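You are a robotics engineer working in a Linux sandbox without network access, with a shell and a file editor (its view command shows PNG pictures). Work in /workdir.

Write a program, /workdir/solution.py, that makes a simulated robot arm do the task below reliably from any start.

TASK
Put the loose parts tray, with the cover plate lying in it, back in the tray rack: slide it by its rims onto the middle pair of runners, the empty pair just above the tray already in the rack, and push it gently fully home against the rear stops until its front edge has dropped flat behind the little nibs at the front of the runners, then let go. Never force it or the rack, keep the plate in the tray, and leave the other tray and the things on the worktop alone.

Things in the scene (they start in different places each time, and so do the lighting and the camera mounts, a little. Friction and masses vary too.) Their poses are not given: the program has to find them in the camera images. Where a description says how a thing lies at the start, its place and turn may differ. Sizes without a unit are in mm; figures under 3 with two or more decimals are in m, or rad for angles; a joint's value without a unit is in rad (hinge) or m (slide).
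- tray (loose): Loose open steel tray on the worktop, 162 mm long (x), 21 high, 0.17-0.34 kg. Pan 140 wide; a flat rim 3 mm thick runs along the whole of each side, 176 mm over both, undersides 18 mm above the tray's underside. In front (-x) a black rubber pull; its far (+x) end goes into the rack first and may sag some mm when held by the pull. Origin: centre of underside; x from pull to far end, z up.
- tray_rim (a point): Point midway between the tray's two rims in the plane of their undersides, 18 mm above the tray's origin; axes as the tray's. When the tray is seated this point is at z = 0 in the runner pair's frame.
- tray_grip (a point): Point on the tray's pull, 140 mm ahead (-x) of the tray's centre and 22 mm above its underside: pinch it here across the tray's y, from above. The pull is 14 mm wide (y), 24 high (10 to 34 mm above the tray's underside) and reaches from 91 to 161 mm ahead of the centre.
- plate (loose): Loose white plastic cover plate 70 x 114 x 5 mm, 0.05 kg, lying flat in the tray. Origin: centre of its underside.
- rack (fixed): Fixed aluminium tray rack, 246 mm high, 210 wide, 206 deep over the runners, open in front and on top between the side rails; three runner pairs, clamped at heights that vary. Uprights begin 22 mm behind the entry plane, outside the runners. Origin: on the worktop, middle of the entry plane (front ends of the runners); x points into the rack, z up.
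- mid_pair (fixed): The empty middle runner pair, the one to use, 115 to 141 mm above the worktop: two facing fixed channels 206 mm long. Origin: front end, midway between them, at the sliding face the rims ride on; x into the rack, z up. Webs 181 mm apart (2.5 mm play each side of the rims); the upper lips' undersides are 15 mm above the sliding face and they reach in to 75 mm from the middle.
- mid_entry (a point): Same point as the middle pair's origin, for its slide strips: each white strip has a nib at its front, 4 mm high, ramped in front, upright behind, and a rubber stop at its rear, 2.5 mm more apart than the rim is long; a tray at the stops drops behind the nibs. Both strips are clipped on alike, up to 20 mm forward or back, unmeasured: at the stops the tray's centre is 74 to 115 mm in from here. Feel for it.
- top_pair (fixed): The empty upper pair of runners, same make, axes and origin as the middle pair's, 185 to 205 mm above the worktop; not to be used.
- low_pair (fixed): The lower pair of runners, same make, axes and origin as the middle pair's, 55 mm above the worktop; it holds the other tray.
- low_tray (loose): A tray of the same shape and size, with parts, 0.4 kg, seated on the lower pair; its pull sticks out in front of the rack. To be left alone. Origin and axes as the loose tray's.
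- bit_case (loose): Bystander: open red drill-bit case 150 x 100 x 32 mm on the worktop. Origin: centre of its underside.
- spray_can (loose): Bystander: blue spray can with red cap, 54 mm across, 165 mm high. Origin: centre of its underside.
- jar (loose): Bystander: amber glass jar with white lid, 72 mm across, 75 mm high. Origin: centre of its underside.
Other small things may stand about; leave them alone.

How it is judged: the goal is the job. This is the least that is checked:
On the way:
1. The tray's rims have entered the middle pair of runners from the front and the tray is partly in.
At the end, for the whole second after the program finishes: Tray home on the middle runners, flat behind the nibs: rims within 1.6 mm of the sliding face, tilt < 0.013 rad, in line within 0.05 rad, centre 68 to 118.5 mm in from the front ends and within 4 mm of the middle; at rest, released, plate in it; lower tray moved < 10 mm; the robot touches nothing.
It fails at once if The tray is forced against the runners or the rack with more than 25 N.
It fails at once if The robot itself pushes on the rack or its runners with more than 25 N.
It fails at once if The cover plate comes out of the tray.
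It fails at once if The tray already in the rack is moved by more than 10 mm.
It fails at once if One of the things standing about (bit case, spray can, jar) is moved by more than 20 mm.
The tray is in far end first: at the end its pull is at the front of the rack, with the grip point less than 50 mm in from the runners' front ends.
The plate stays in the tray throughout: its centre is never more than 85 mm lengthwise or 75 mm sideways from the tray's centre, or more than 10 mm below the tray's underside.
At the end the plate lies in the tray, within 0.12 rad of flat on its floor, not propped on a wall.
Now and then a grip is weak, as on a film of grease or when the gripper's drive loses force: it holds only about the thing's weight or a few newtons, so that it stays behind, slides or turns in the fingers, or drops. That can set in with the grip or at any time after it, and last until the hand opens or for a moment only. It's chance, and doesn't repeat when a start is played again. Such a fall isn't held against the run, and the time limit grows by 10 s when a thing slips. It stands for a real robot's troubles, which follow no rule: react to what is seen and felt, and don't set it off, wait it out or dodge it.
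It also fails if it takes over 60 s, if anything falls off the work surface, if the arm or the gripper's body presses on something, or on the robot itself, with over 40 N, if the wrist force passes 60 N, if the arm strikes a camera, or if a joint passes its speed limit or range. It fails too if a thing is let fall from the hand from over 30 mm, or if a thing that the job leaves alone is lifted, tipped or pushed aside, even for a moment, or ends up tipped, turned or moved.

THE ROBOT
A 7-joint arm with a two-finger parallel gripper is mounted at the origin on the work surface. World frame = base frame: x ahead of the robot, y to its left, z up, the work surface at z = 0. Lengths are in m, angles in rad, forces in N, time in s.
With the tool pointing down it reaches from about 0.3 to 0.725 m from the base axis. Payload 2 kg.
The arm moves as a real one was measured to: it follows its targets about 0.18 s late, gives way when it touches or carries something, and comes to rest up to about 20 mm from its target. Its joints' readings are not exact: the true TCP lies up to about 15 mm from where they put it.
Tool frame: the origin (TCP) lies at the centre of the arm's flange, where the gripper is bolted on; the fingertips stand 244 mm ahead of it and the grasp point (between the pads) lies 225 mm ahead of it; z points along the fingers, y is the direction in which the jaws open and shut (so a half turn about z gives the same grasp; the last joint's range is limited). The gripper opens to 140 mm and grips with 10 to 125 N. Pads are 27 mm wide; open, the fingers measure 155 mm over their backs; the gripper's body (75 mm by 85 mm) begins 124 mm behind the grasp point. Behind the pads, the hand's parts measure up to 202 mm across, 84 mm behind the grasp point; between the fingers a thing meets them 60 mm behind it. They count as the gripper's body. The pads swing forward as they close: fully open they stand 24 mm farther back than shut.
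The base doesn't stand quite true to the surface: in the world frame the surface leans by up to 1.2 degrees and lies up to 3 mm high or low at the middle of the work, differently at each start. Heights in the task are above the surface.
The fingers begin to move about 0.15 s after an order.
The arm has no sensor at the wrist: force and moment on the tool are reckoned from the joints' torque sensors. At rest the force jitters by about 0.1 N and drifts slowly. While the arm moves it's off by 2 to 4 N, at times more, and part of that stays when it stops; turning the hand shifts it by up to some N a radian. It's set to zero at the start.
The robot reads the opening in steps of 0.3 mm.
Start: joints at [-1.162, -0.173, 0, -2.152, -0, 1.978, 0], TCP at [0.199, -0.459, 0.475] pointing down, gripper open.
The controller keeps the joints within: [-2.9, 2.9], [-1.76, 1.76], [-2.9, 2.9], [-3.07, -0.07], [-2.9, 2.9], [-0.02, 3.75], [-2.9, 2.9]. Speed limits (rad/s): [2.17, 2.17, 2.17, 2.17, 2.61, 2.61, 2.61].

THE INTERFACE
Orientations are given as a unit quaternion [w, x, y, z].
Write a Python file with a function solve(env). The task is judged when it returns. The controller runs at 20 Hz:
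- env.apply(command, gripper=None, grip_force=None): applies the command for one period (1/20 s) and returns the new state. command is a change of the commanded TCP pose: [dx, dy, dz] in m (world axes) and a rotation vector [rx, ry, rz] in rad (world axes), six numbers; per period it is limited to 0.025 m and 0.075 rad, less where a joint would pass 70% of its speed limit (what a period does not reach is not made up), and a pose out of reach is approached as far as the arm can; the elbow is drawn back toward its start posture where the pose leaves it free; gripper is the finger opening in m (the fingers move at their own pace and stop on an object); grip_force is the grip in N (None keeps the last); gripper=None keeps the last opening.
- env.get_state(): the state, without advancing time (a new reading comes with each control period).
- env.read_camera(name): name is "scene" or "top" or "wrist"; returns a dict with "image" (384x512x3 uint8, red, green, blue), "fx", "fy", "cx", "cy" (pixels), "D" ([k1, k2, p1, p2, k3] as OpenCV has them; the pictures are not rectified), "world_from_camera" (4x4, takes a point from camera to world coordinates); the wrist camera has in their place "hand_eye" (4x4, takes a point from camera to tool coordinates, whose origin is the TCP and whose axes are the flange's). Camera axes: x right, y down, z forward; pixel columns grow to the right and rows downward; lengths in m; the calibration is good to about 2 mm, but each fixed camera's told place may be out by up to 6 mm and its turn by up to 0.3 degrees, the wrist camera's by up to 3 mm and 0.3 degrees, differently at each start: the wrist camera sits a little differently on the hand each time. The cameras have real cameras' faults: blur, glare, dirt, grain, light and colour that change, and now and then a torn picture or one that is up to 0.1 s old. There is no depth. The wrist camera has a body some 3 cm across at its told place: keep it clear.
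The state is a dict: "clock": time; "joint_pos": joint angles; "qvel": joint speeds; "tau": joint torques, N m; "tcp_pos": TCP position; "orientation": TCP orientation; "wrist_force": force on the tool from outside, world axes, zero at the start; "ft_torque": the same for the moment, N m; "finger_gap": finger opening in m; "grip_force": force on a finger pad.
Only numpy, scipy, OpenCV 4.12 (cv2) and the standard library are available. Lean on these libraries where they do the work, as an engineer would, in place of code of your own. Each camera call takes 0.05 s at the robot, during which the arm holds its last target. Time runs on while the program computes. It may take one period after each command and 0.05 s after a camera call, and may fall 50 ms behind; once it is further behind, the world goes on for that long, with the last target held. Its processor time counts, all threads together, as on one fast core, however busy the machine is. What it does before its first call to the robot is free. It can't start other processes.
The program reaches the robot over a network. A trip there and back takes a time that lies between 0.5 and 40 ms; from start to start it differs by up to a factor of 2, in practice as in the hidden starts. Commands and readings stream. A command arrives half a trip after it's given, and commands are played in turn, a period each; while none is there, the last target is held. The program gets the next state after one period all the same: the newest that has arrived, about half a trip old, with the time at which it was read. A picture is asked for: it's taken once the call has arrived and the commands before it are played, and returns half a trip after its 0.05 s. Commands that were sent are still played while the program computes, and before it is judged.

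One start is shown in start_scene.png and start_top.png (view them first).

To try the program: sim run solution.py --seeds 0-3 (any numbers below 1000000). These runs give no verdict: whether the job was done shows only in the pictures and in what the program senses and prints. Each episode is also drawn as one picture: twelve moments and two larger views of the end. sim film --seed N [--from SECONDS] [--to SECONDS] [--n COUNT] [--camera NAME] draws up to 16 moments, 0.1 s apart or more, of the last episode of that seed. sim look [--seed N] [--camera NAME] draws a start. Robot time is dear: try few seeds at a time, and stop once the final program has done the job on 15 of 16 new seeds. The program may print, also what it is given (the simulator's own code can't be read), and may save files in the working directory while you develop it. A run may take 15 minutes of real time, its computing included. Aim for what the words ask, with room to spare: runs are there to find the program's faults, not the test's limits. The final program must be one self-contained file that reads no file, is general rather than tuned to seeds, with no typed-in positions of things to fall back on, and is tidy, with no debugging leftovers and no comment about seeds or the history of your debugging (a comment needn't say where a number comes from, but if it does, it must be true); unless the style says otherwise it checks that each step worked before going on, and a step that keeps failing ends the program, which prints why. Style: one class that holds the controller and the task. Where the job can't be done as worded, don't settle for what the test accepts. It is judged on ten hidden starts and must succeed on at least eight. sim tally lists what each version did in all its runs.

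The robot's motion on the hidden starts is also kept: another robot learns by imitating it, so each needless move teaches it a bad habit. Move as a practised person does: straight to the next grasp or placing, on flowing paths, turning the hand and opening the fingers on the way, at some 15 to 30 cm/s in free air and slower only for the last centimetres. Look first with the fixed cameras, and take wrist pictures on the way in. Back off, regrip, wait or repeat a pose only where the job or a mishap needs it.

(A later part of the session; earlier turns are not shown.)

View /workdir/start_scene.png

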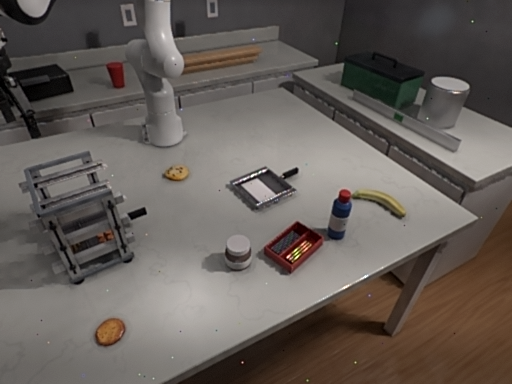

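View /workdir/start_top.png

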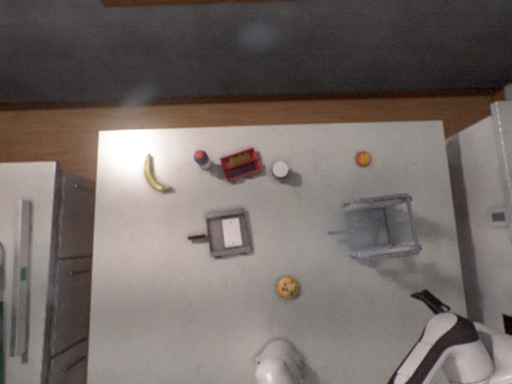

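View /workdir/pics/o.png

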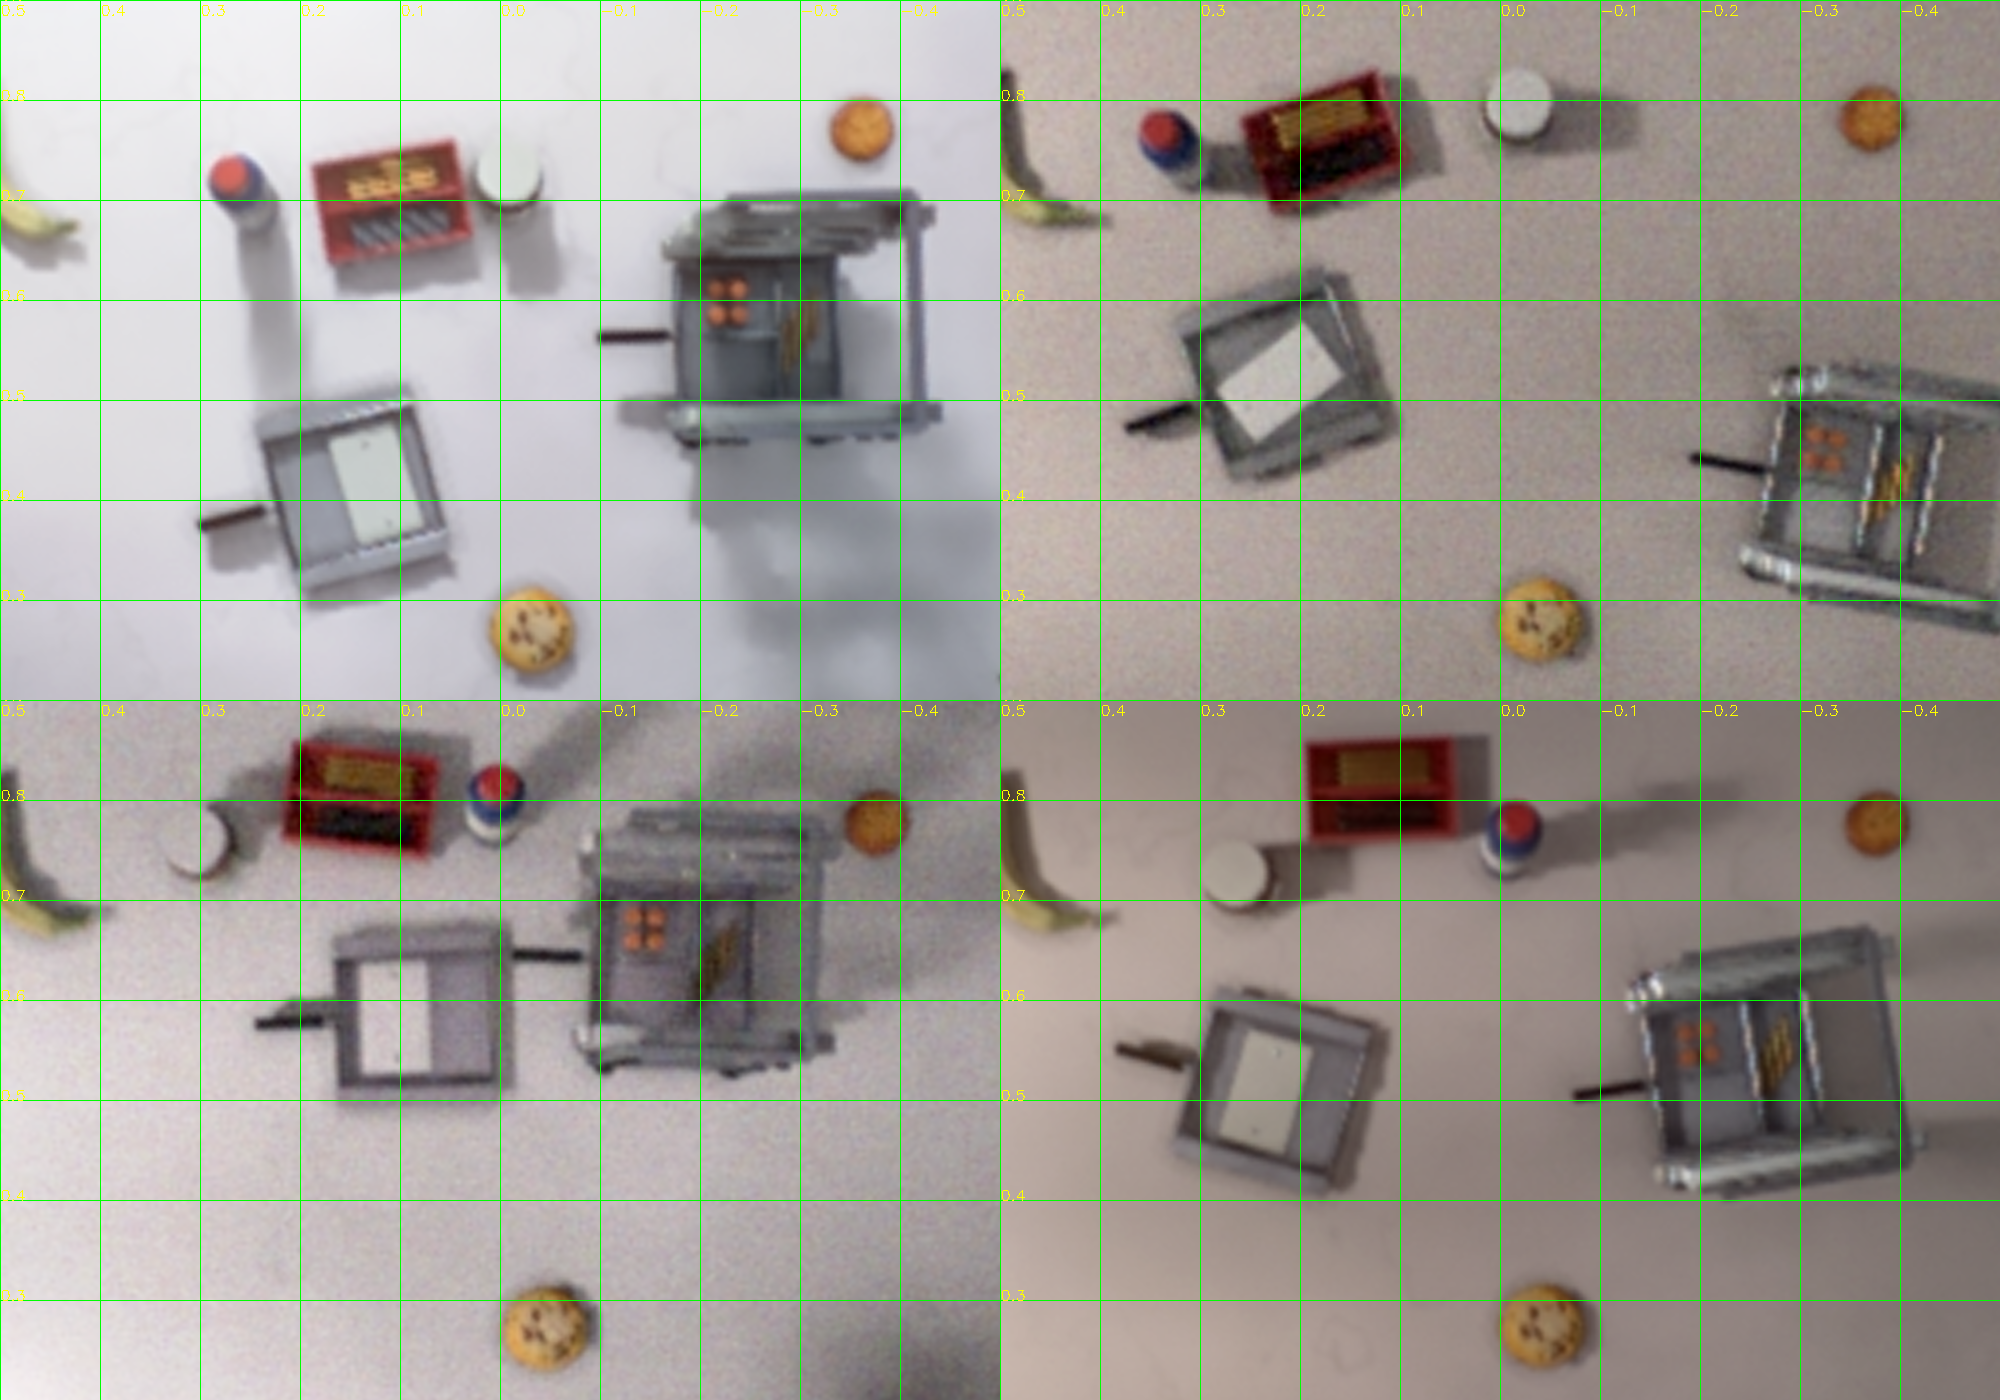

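```bash
cd /workdir; cat > dev/explore1.py <<'E'
import pickle, numpy as np
from scipy.spatial.transform import Rotation as Ro
def Rof(s): q=s['orientation']; return Ro.from_quat([q[1],q[2],q[3],q[0]])
def toolR(yaw,lean,roll=0): return Ro.from_euler('z',yaw)*Ro.from_euler('x',roll)*Ro.from_euler('y',-lean)*Ro.from_matrix(np.diag([-1,1,-1.]))
def solve(env):
    s=env.get_state(); log=[]; pics=[]
    st=dict(p=s['tcp_pos'].copy(),R=Rof(s))
    def go(g,R,T,hold=12,grip=None):
        p1=np.array(g)-R.apply([0,0,.225]); p0=st['p'].copy(); R0=st['R']; rv=(R*R0.inv()).as_rotvec()
        n=int(T*20)
        for i in range(1,n+hold+1):
            u=min(i/n,1); u=u**3*(10-15*u+6*u*u)
            p=p0+(p1-p0)*u; Rn=Ro.from_rotvec(rv*u)*R0
            s=env.apply(np.r_[p-st['p'],(Rn*st['R'].inv()).as_rotvec()],gripper=grip)
            st['p']=p; st['R']=Rn; log.append((s,p,Rn.as_quat()))
        c=env.read_camera('wrist'); c['state']=env.get_state(); pics.append(c)
        print(np.round((s['tcp_pos']-p1)*1e3,1),np.round((Rof(s)*R.inv()).as_rotvec(),4),np.round(s['wrist_force'],1),np.round(s['joint_pos'],2))
    y=-np.pi/2; L=np.radians(28)
    go([.33,-.25,.36],toolR(y-1.6,0.1),2.0,0,0.05)
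    go([.45,.1,.30],toolR(y,L),2.4)
    go([.568,.10,.15],toolR(y,L),1.5)
    go([.568,.0,.15],toolR(y,L),1.2)
    go([.568,-.07,.15],toolR(y,L),1.2)
    go([.568,-.07,.12],toolR(y,np.radians(60)),1.8)
    go([.568,-.02,.13],toolR(y,np.radians(65)),1.2)
    go([.50,-.06,.14],toolR(y+.6,np.radians(50)),1.8)
    go([.53,-.11,.17],toolR(y+.5,np.radians(35)),1.5)
    go([.60,-.08,.17],toolR(y-.5,np.radians(35)),2)
    go([.568,-.12,.30],toolR(y,np.radians(20)),1.8)
    go([.568,-.20,.32],toolR(y,np.radians(0)),1.5)
    go([.568,-.22,.30],toolR(y+.7,np.radians(15)),1.5)
    go([.42,-.22,.30],toolR(y+1.4,np.radians(25)),1.8)
    go([.38,-.25,.15],toolR(y+1.57,np.radians(40)),1.8)
    go([.38,-.1,.30],toolR(y+.8,np.radians(30)),1.8,0)
    go([.40,.25,.12],toolR(y+.2,L),2.2)
    go([.385,.275,.07],toolR(y+.2,L),1.)
    go([.40,.2,.07],toolR(y+.2,0),1.5)
    go([.38,.18,.08],toolR(y+1.,0.6),2)
    pickle.dump((log,pics),open('/workdir/data/ex1.pkl','wb'))
E
sim run dev/explore1.py --seeds 1
python3 - <<'E'
import pickle,cv2,numpy as np
log,pics=pickle.load(open('/workdir/data/ex1.pkl','rb'))
ims=[p['image'] for p in pics]
cv2.imwrite('/workdir/pics/o.png',np.vstack([np.hstack(ims[i:i+4]) for i in range(0,20,4)])[...,::-1])
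E
```

View /workdir/pics/o.png

```text
seed 1: ran (47.01 s)
  peaks (forces smoothed over 0.04 s; joint_speed as a share of its limit): {'wrist_N': 1.62, 'joint_speed': 0.65}
  printed:
    [-0.3 -1.5 -8.1] [-0.0068 -0.0091 -0.0371] [1.8 4.1 1.1] [-0.79 -0.38  0.15 -2.08  0.    1.63 -0.59]
    [-4.9 -0.9 -5.4] [ 0.016  -0.0071 -0.0156] [-2.2  6.4 -0.8] [ 0.03 -0.16  0.45 -2.05 -0.35  1.67 -1.01]
    [-4.3 -2.1 -4.3] [0.0019 0.0198 0.008 ] [-2.3  6.1 -1.4] [ 0.26  0.3   0.15 -1.86 -0.51  1.89 -0.94]
    [ 5.3  2.5 -6.6] [ 0.0043  0.0101 -0.0274] [-2.4  6.7 -1.2] [ 0.26  0.24 -0.02 -1.97 -0.51  2.01 -1.04]
    [ 5.6  2.9 -6.6] [ 0.0061  0.0111 -0.0289] [-0.6  7.7 -1.1] [ 0.21  0.21 -0.1  -2.03 -0.53  2.08 -1.14]
    [-4.8 -2.  -2.1] [0.0253 0.0175 0.008 ] [-1.6  7.2 -3. ] [ 0.49  0.49 -0.17 -1.93 -0.9   1.82 -0.75]
    [-4.1 -3.4 -2.1] [0.0097 0.0115 0.0214] [-2.1  6.2 -4.9] [ 0.65  0.58 -0.23 -1.82 -0.87  1.7  -0.73]
    [ 3.5  2.4 -6. ] [ 0.0011  0.0018 -0.0254] [-3.7  7.1 -3. ] [ 0.49 -0.11 -0.23 -2.63 -1.34  2.27 -0.83]
    [-3.3  1.2 -5.7] [-0.0071  0.0021 -0.0138] [-4.3  4.8 -2.5] [ 0.2  -0.15 -0.18 -2.49 -0.94  2.41 -1.34]
    [-3.7 -2.  -4. ] [0.0066 0.0004 0.0265] [-1.2  7.  -1. ] [ 0.21  0.52 -0.11 -1.51 -0.44  1.66 -0.87]
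    [ 5.8  1.4 -4.3] [-0.0154  0.0134 -0.0214] [-1.   6.5 -1.1] [ 0.09  0.05 -0.12 -1.82 -0.37  1.84 -1.47]
    [-3.   2.9 -5.6] [-0.0106 -0.0002 -0.0149] [-1.8  5.2 -0.8] [-0.19  0.11 -0.15 -1.65  0.01  1.77 -1.9 ]
    [ 7.  -0.2 -4.6] [ 0.0242  0.0176 -0.0226] [-3.1  6.3 -0.9] [-0.24 -0.04 -0.06 -1.96 -0.15  2.1  -2.49]
    [14.   1.7  0.3] [ 0.0084  0.0189 -0.0645] [-6.3  3.7 -1.8] [ 0.43 -0.92 -0.81 -2.52 -0.73  2.16 -2.88]
    [37.4 22.3 20.4] [ 0.0103  0.0478 -0.0874] [-6.   2.5 -1.8] [ 0.45 -1.62 -1.42 -2.83 -1.59  2.11 -2.88]
    [29.6 22.2 14. ] [ 0.0282  0.0288 -0.0285] [-4.9  6.  -1.4] [ 0.65 -0.93 -0.43 -2.63 -0.82  1.87 -1.79]
    [33.2 19.9 17.2] [ 0.0419  0.0144 -0.0527] [-1.9  7.1 -0.6] [ 0.65  0.21  0.14 -2.01 -0.4   1.9  -0.74]
    [32.5 19.1 18.9] [ 0.0245  0.0239 -0.0599] [-1.7  7.3 -1.5] [ 0.78  0.3   0.05 -2.01 -0.38  1.96 -0.68]
    [39.4 27.5 16.6] [ 0.0063  0.0627 -0.0757] [-2.7  6.  -1.1] [ 0.57  0.02 -0.09 -2.37  0.05  2.34 -1.26]
    [40.8 26.3 15.9] [ 0.0228  0.0678 -0.0728] [-4.8  4.3 -2.1] [ 0.6  -0.12  0.13 -2.63 -0.83  2.42 -1.11]
seed 1 drawn, picture: /workdir/pics/film_13_1.png
1 run
```

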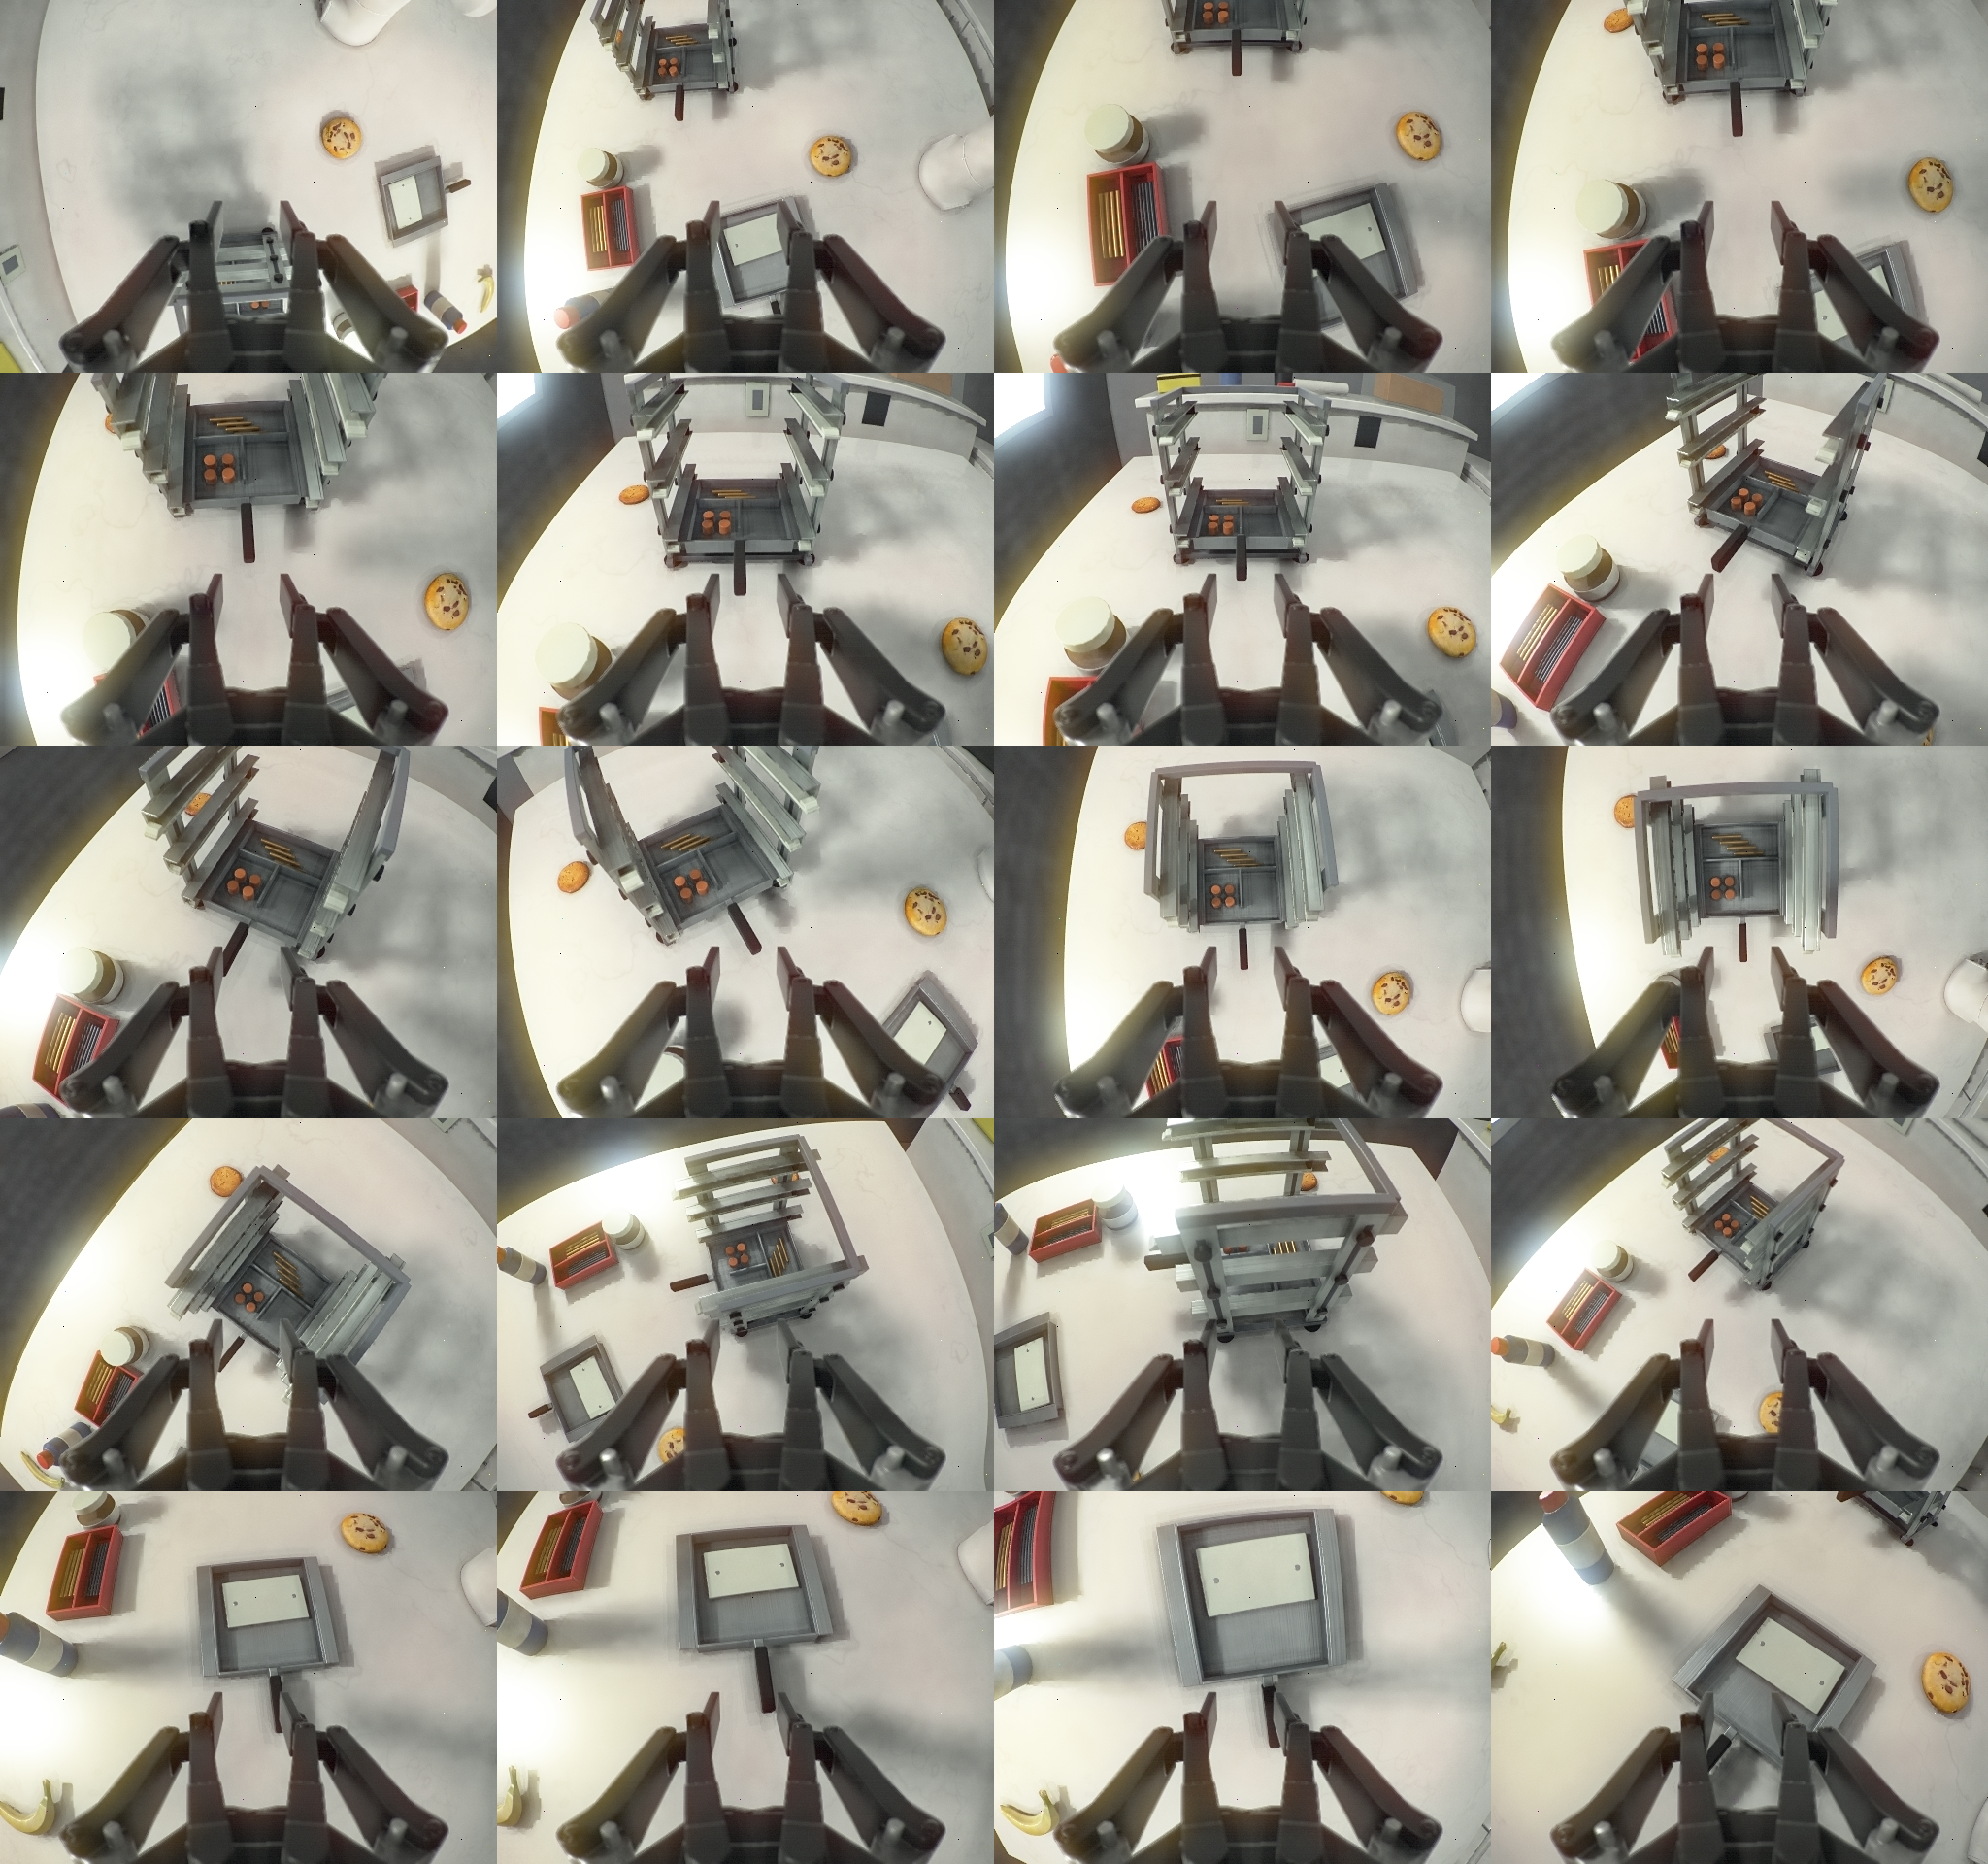

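```bash
cd /workdir; python3 - <<'E'
import pickle,cv2,numpy as np
log,pics=pickle.load(open('/workdir/data/ex1.pkl','rb'))
def z(i,x,y,w=300,h=240): return cv2.resize(pics[i]['image'][y:y+h,x:x+w],None,fx=3.3,fy=3.3,interpolation=cv2.INTER_CUBIC)
cv2.imwrite('pics/o.png',np.vstack([np.hstack([z(4,100,0),z(5,100,0)]),np.hstack([z(7,150,0),z(8,130,0)])])[...,::-1])
cv2.imwrite('pics/o2.png',np.vstack([np.hstack([z(9,50,0),z(11,100,0)]),np.hstack([z(13,130,0),z(14,130,0)])])[...,::-1])
E
```

View /workdir/pics/o.png

View /workdir/pics/o2.png

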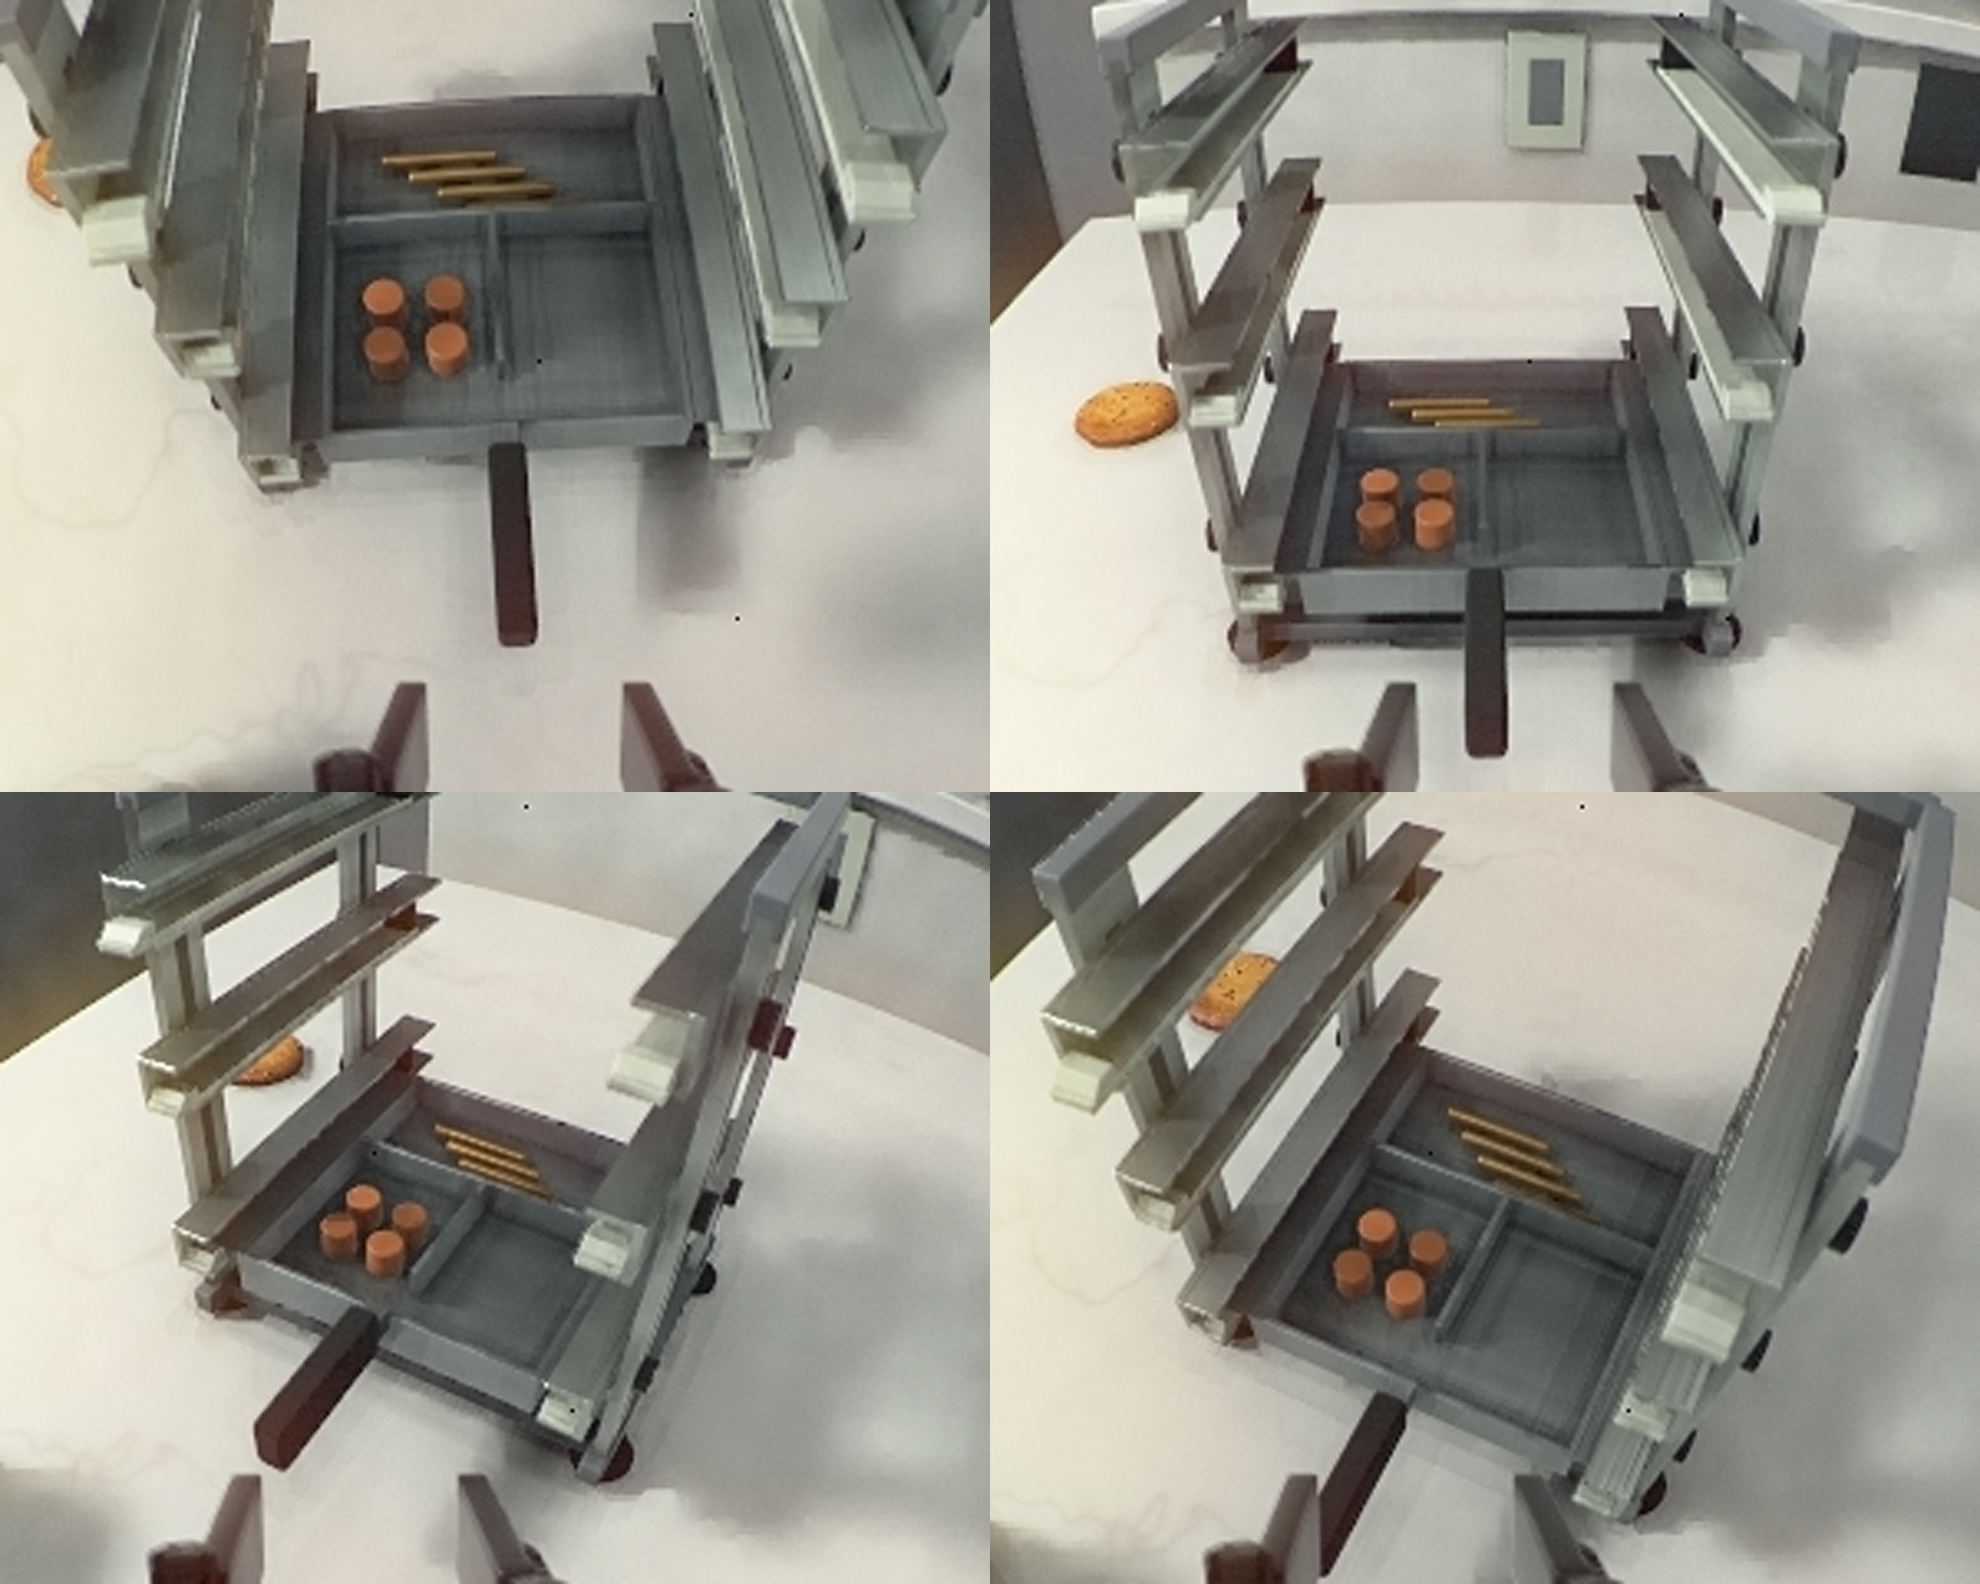

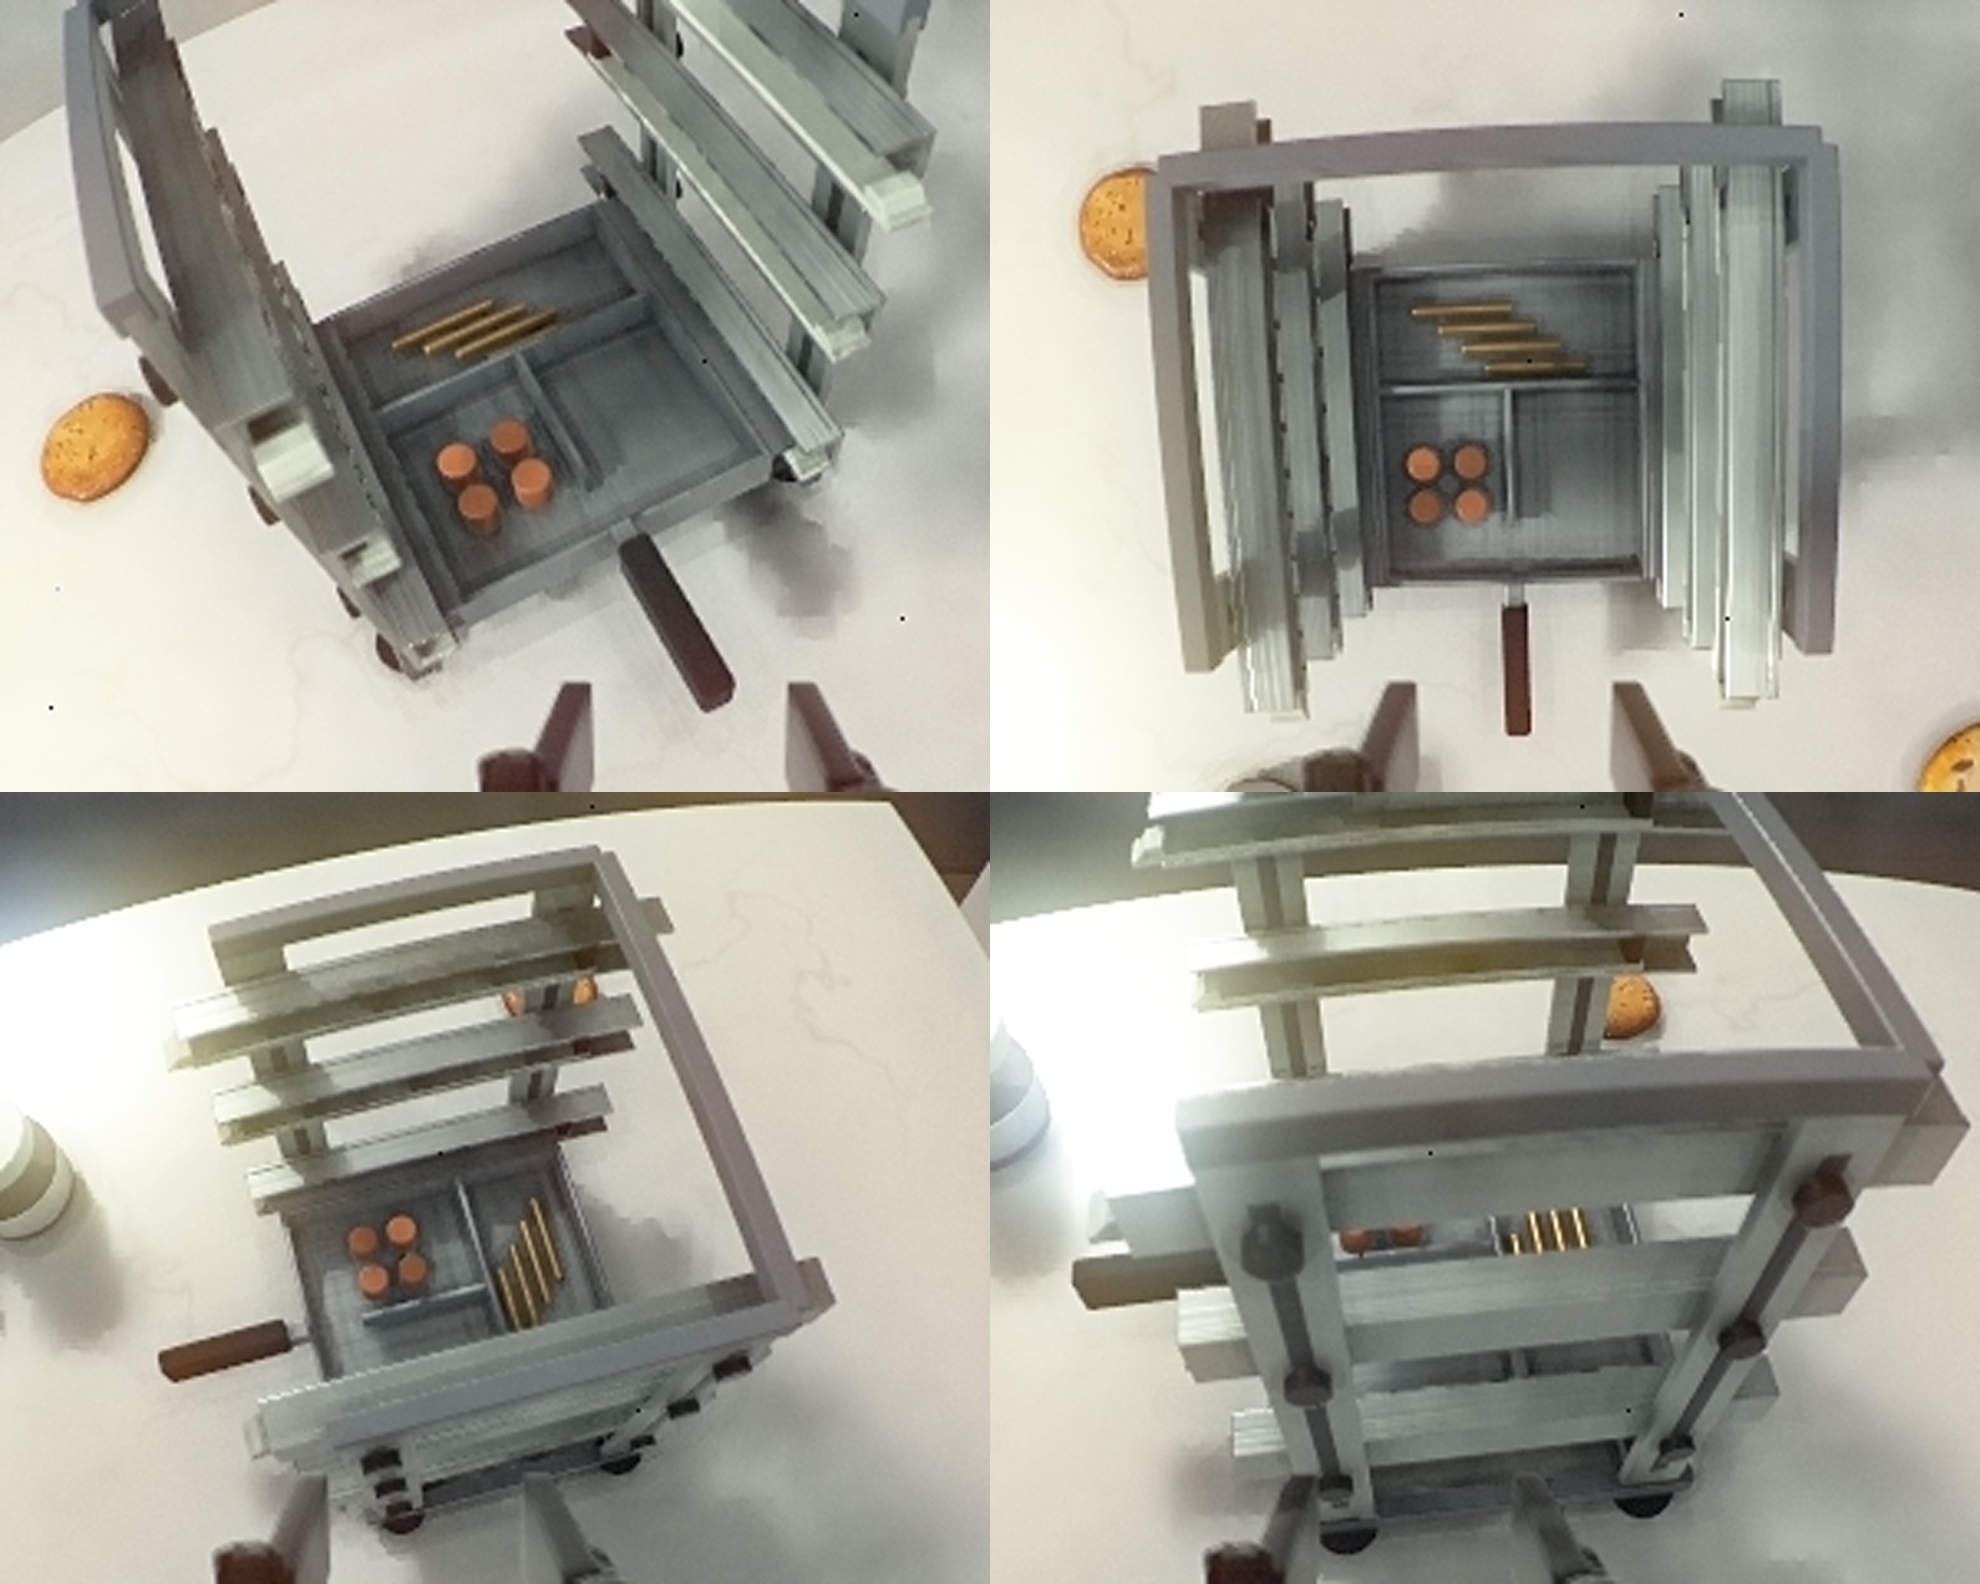

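```bash
cd /workdir; cat > dev/model.py <<'E'
import numpy as np, cv2, itertools
from scipy.spatial.transform import Rotation as Ro
from common import proj
def T_of(s):
    q=s['orientation']; T=np.eye(4); T[:3,:3]=Ro.from_quat([q[1],q[2],q[3],q[0]]).as_matrix(); T[:3,3]=s['tcp_pos']; return T
def se3(v):
    T=np.eye(4); T[:3,:3]=Ro.from_rotvec(v[3:]).as_matrix(); T[:3,3]=v[:3]; return T
def planar(x,y,yaw,z=0): return se3(np.array([x,y,z,0,0,yaw]))
DIM=dict(mid=128,top=195,low=55,lowx=90,lip=17,yin=75,yout=93,bot=-4,u0=22,u1=42,u2=160,u3=180,uy0=93,uy1=105,
  r0=20,r1=182,rz=234,ry0=93,ry1=105,c0=170,c1=182,cy=100,H=246,bz0=6,bz1=16,b0=20,b1=182,by0=93,by1=105,wall=2,L=206,ylow=75,pin=68)
def mirror(b): return [b,(b[0],b[1],-b[3],-b[2],b[4],b[5])]
def tray_boxes(d,x=0,z=0):
    B=[(-161,-91,-7,7,10,34),(-81,81,-70,70,0,2),(-81,-81+d['wall'],-70,70,0,21),(81-d['wall'],81,-70,70,0,21)]
    B+=mirror((-81,81,d['pin'],88,18,21))+mirror((-81,81,d['pin'],70,0,18))
    return [(b[0]+x,b[1]+x,b[2],b[3],b[4]+z,b[5]+z) for b in B]
def rack_boxes(d):
    B=[]
    for h in (d['low'],d['mid'],d['top']):
        B+=mirror((0,d['L'],d['yin'],d['yout'],h+15,h+d['lip']))+mirror((0,d['L'],90.5,d['yout'],h,h+15))+mirror((0,d['L'],d['ylow'],d['yout'],h+d['bot'],h))
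    B+=mirror((d['u0'],d['u1'],d['uy0'],d['uy1'],d['bz1'],d['rz']))+mirror((d['u2'],d['u3'],d['uy0'],d['uy1'],d['bz1'],d['rz']))
    B+=mirror((d['r0'],d['r1'],d['ry0'],d['ry1'],d['rz'],d['H']))+[(d['c0'],d['c1'],-d['cy'],d['cy'],d['rz'],d['H'])]
    B+=mirror((d['b0'],d['b1'],d['by0'],d['by1'],d['bz0'],d['bz1']))
    return B+tray_boxes(d,d['lowx'],d['low']-18)
def edges(B):
    B=np.array(B,float).reshape(-1,3,2)/1e3; E=[]
    for b in B:
        for a in range(3):
            o=[k for k in range(3) if k!=a]
            for i,j in itertools.product((0,1),(0,1)):
                p=np.zeros((2,3)); p[:,a]=b[a]; p[:,o[0]]=b[o[0],i]; p[:,o[1]]=b[o[1],j]; E.append(p)
    return B,np.array(E)
def visible(P,eye,B):
    d=eye-P; d=d/np.linalg.norm(d,axis=1,keepdims=True); d[np.abs(d)<1e-9]=1e-9
    lo=(B[None,:,:,0]+5e-5-P[:,None])/d[:,None]; hi=(B[None,:,:,1]-5e-5-P[:,None])/d[:,None]
    a=np.minimum(lo,hi).max(2); b=np.maximum(lo,hi).min(2)
    return ~((a<b)&(b>0)).any(1)
def overlay(c,Tc,B,z=3.3,crop=None,im=None):
    B,E=edges(B); P=[]
    for e in E:
        n=max(2,int(np.linalg.norm(e[1]-e[0])/.0025)); P.append(e[0]+(e[1]-e[0])*np.linspace(0,1,n)[:,None])
    P=np.vstack(P); P=P[visible(P,Tc[:3,3],B)]
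    q=(P-Tc[:3,3])@Tc[:3,:3]; P=P[(q[:,2]>0)&(np.hypot(q[:,0],q[:,1])<1.7*q[:,2])]
    uv=(proj(c,Tc,P)+.5)*z-.5
    if im is None: im=cv2.resize(c['image'],None,fx=z,fy=z,interpolation=cv2.INTER_CUBIC)
    for u in uv: cv2.circle(im,(int(round(u[0])),int(round(u[1]))),0,(255,0,0),-1)
    if crop: x,y,w,h=[int(k*z) for k in crop]; im=im[y:y+h,x:x+w]
    return im
E
cat > dev/m1.py <<'E'
import sys; sys.path.insert(0,'dev')
from model import *; import pickle
from scipy.optimize import least_squares
log,pics=pickle.load(open('data/ex1.pkl','rb'))
# clicked points in 3.3x crops: (pic, crop x, tile offset)
off={4:(100,0,0),5:(100,990,0),7:(150,0,792),8:(130,990,792),9:(50,0,0),11:(100,990,0),13:(130,0,792),14:(130,990,792)}
pts={
'pull_front_top_L':{4:(500,633),5:(1465,740),7:(254,1427),9:(700,692),11:(1506,733)},
'lowL_rear_in':{4:(310,39),5:(1337,310),7:(434,1023),8:(1439,978),11:(1342,199),13:(613,1109)},
'lowR_rear_in':{4:(654,24),5:(1626,307),9:(578,138),11:(1659,186)},
'midL_rear_in':{5:(1321,157),7:(440,880),8:(1442,830),13:(643,1022),14:(1707,931)},
'midR_rear_in':{5:(1637,155),9:(565,33)},
'midL_front_out':{4:(155,335),5:(1174,365),7:(136,1057),8:(1115,1172),13:(212,1095),14:(1189,942)},
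'midR_front_out':{4:(846,300),5:(1792,360),9:(887,297)},
'midR_front_in':{4:(783,298),5:(1738,361),9:(841,318),7:(581,1205)},
'topL_front_out':{4:(48,167),5:(1120,146),7:(100,874),8:(1040,1015),13:(171,1003),11:(1243,710)},
'topR_front_out':{4:(947,127),5:(1835,141),9:(936,130),11:(1780,696),8:(1780,1290)},
'topR_front_in':{4:(863,128),5:(1770,143),7:(632,1002),11:(1724,697),8:(1700,1262)},
'railL_front_out':{5:(1097,40),8:(1032,873),9:(97,307),11:(1186,671),13:(209,928)},
'railR_front_out':{5:(1860,35),8:(1896,1160),11:(1833,651),14:(1178,1130),7:(785,893)},
'railR_rear_out':{8:(1955,812),11:(1839,146),14:(1932,1078)},
'railL_rear_out':{11:(1148,172),13:(590,846)},
'cross_rear_L':{11:(1160,157),13:(612,852)},
'cross_rear_R':{11:(1821,127),14:(1940,1060)},
}
def px(i,p): return np.array([(p[0]-off[i][1]+.5)/3.3-.5+off[i][0],(p[1]-off[i][2]+.5)/3.3-.5])
Tw=planar(.568,-.165,-np.pi/2)
cams={i:np.linalg.inv(Tw)@T_of(pics[i]['state'])@pics[i]['hand_eye'] for i in off}
names=list(pts); ids=list(off)
known={'lowL_rear_in':(206,75,72),'lowR_rear_in':(206,-75,72),'midL_rear_in':(206,75,None),'midR_rear_in':(206,-75,None),'midR_front_in':(0,-75,None),'topR_front_in':(0,-75,None),'midL_front_out':(0,None,None),'topL_front_out':(0,None,None),'topR_front_out':(0,None,None),'railL_front_out':(None,None,246),'railR_front_out':(None,None,246)}
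def res(v):
    P=v[:3*len(names)].reshape(-1,3); C=v[3*len(names):-6].reshape(-1,6); G=se3(v[-6:]); r=[]
    for n,p in zip(names,P):
        for i,u in pts[n].items(): r+=list(proj(pics[i],G@cams[i]@se3(C[ids.index(i)]),p)-px(i,u))
        for k,x in enumerate(known.get(n,())):
            if x is not None: r.append((p[k]*1e3-x)*2)
    return np.r_[r,(C/[.004,.004,.004,.008,.008,.008]).ravel()]
v=np.r_[np.tile([.1,0,.1],len(names)),np.zeros(6*len(ids)+6)]
v=least_squares(res,v).x; o=least_squares(res,v,loss='soft_l1'); v=o.x
np.set_printoptions(precision=1,suppress=True)
for n,p in zip(names,v[:3*len(names)].reshape(-1,3)): print(n,p*1e3)
print(v[3*len(names):].reshape(-1,6)*1e3, np.abs(o.fun).max(),o.fun.std())
pickle.dump(Tw@np.linalg.inv(se3(v[-6:])),open('data/rack1.pkl','wb'))
E
python3 dev/m1.py
```

```text
pull_front_top_L [-64.9   6.9  62.8]
lowL_rear_in [206.   75.2  72. ]
lowR_rear_in [206.  -75.3  72. ]
midL_rear_in [205.9  75.2 153. ]
midR_rear_in [205.9 -75.1 142.4]
midL_front_out [  0.1  92.9 153.6]
midR_front_out [ -0.5 -92.4 154.2]
midR_front_in [ -0.1 -75.  153.2]
topL_front_out [  0.1  93.6 220.5]
topR_front_out [ -0.  -93.  220.3]
topR_front_in [  0.1 -75.1 217.9]
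railL_front_out [ 22.4 103.8 246. ]
railR_front_out [  21.6 -102.4  246. ]
railR_rear_out [ 176.1 -103.2  246.7]
railL_rear_out [176.7 102.8 245.5]
cross_rear_L [182.1  98.7 245. ]
cross_rear_R [181.2 -97.7 246.5]
[[  1.6   1.9   1.7  -0.6   1.1  -0.2]
 [  3.5   0.6   3.1  -5.7   4.    1.4]
 [  2.5  -0.2   1.8   3.2   5.3   5. ]
 [ -0.3  -3.3  -0.2  -4.2   4.4   4.1]
 [  3.5   2.3   1.8  -6.3   0.2  -2.9]
 [ -3.    6.1   1.5   1.1  -3.4  -8.7]
 [ -1.   -2.8  -4.5   5.7  -4.4   4.2]
 [  2.7  -4.1  -3.6   4.6   1.9  -0.7]
 [-13.1   0.   -2.4  13.5  11.7 -29.3]] 6.399227257125261 0.8188519444705179
```

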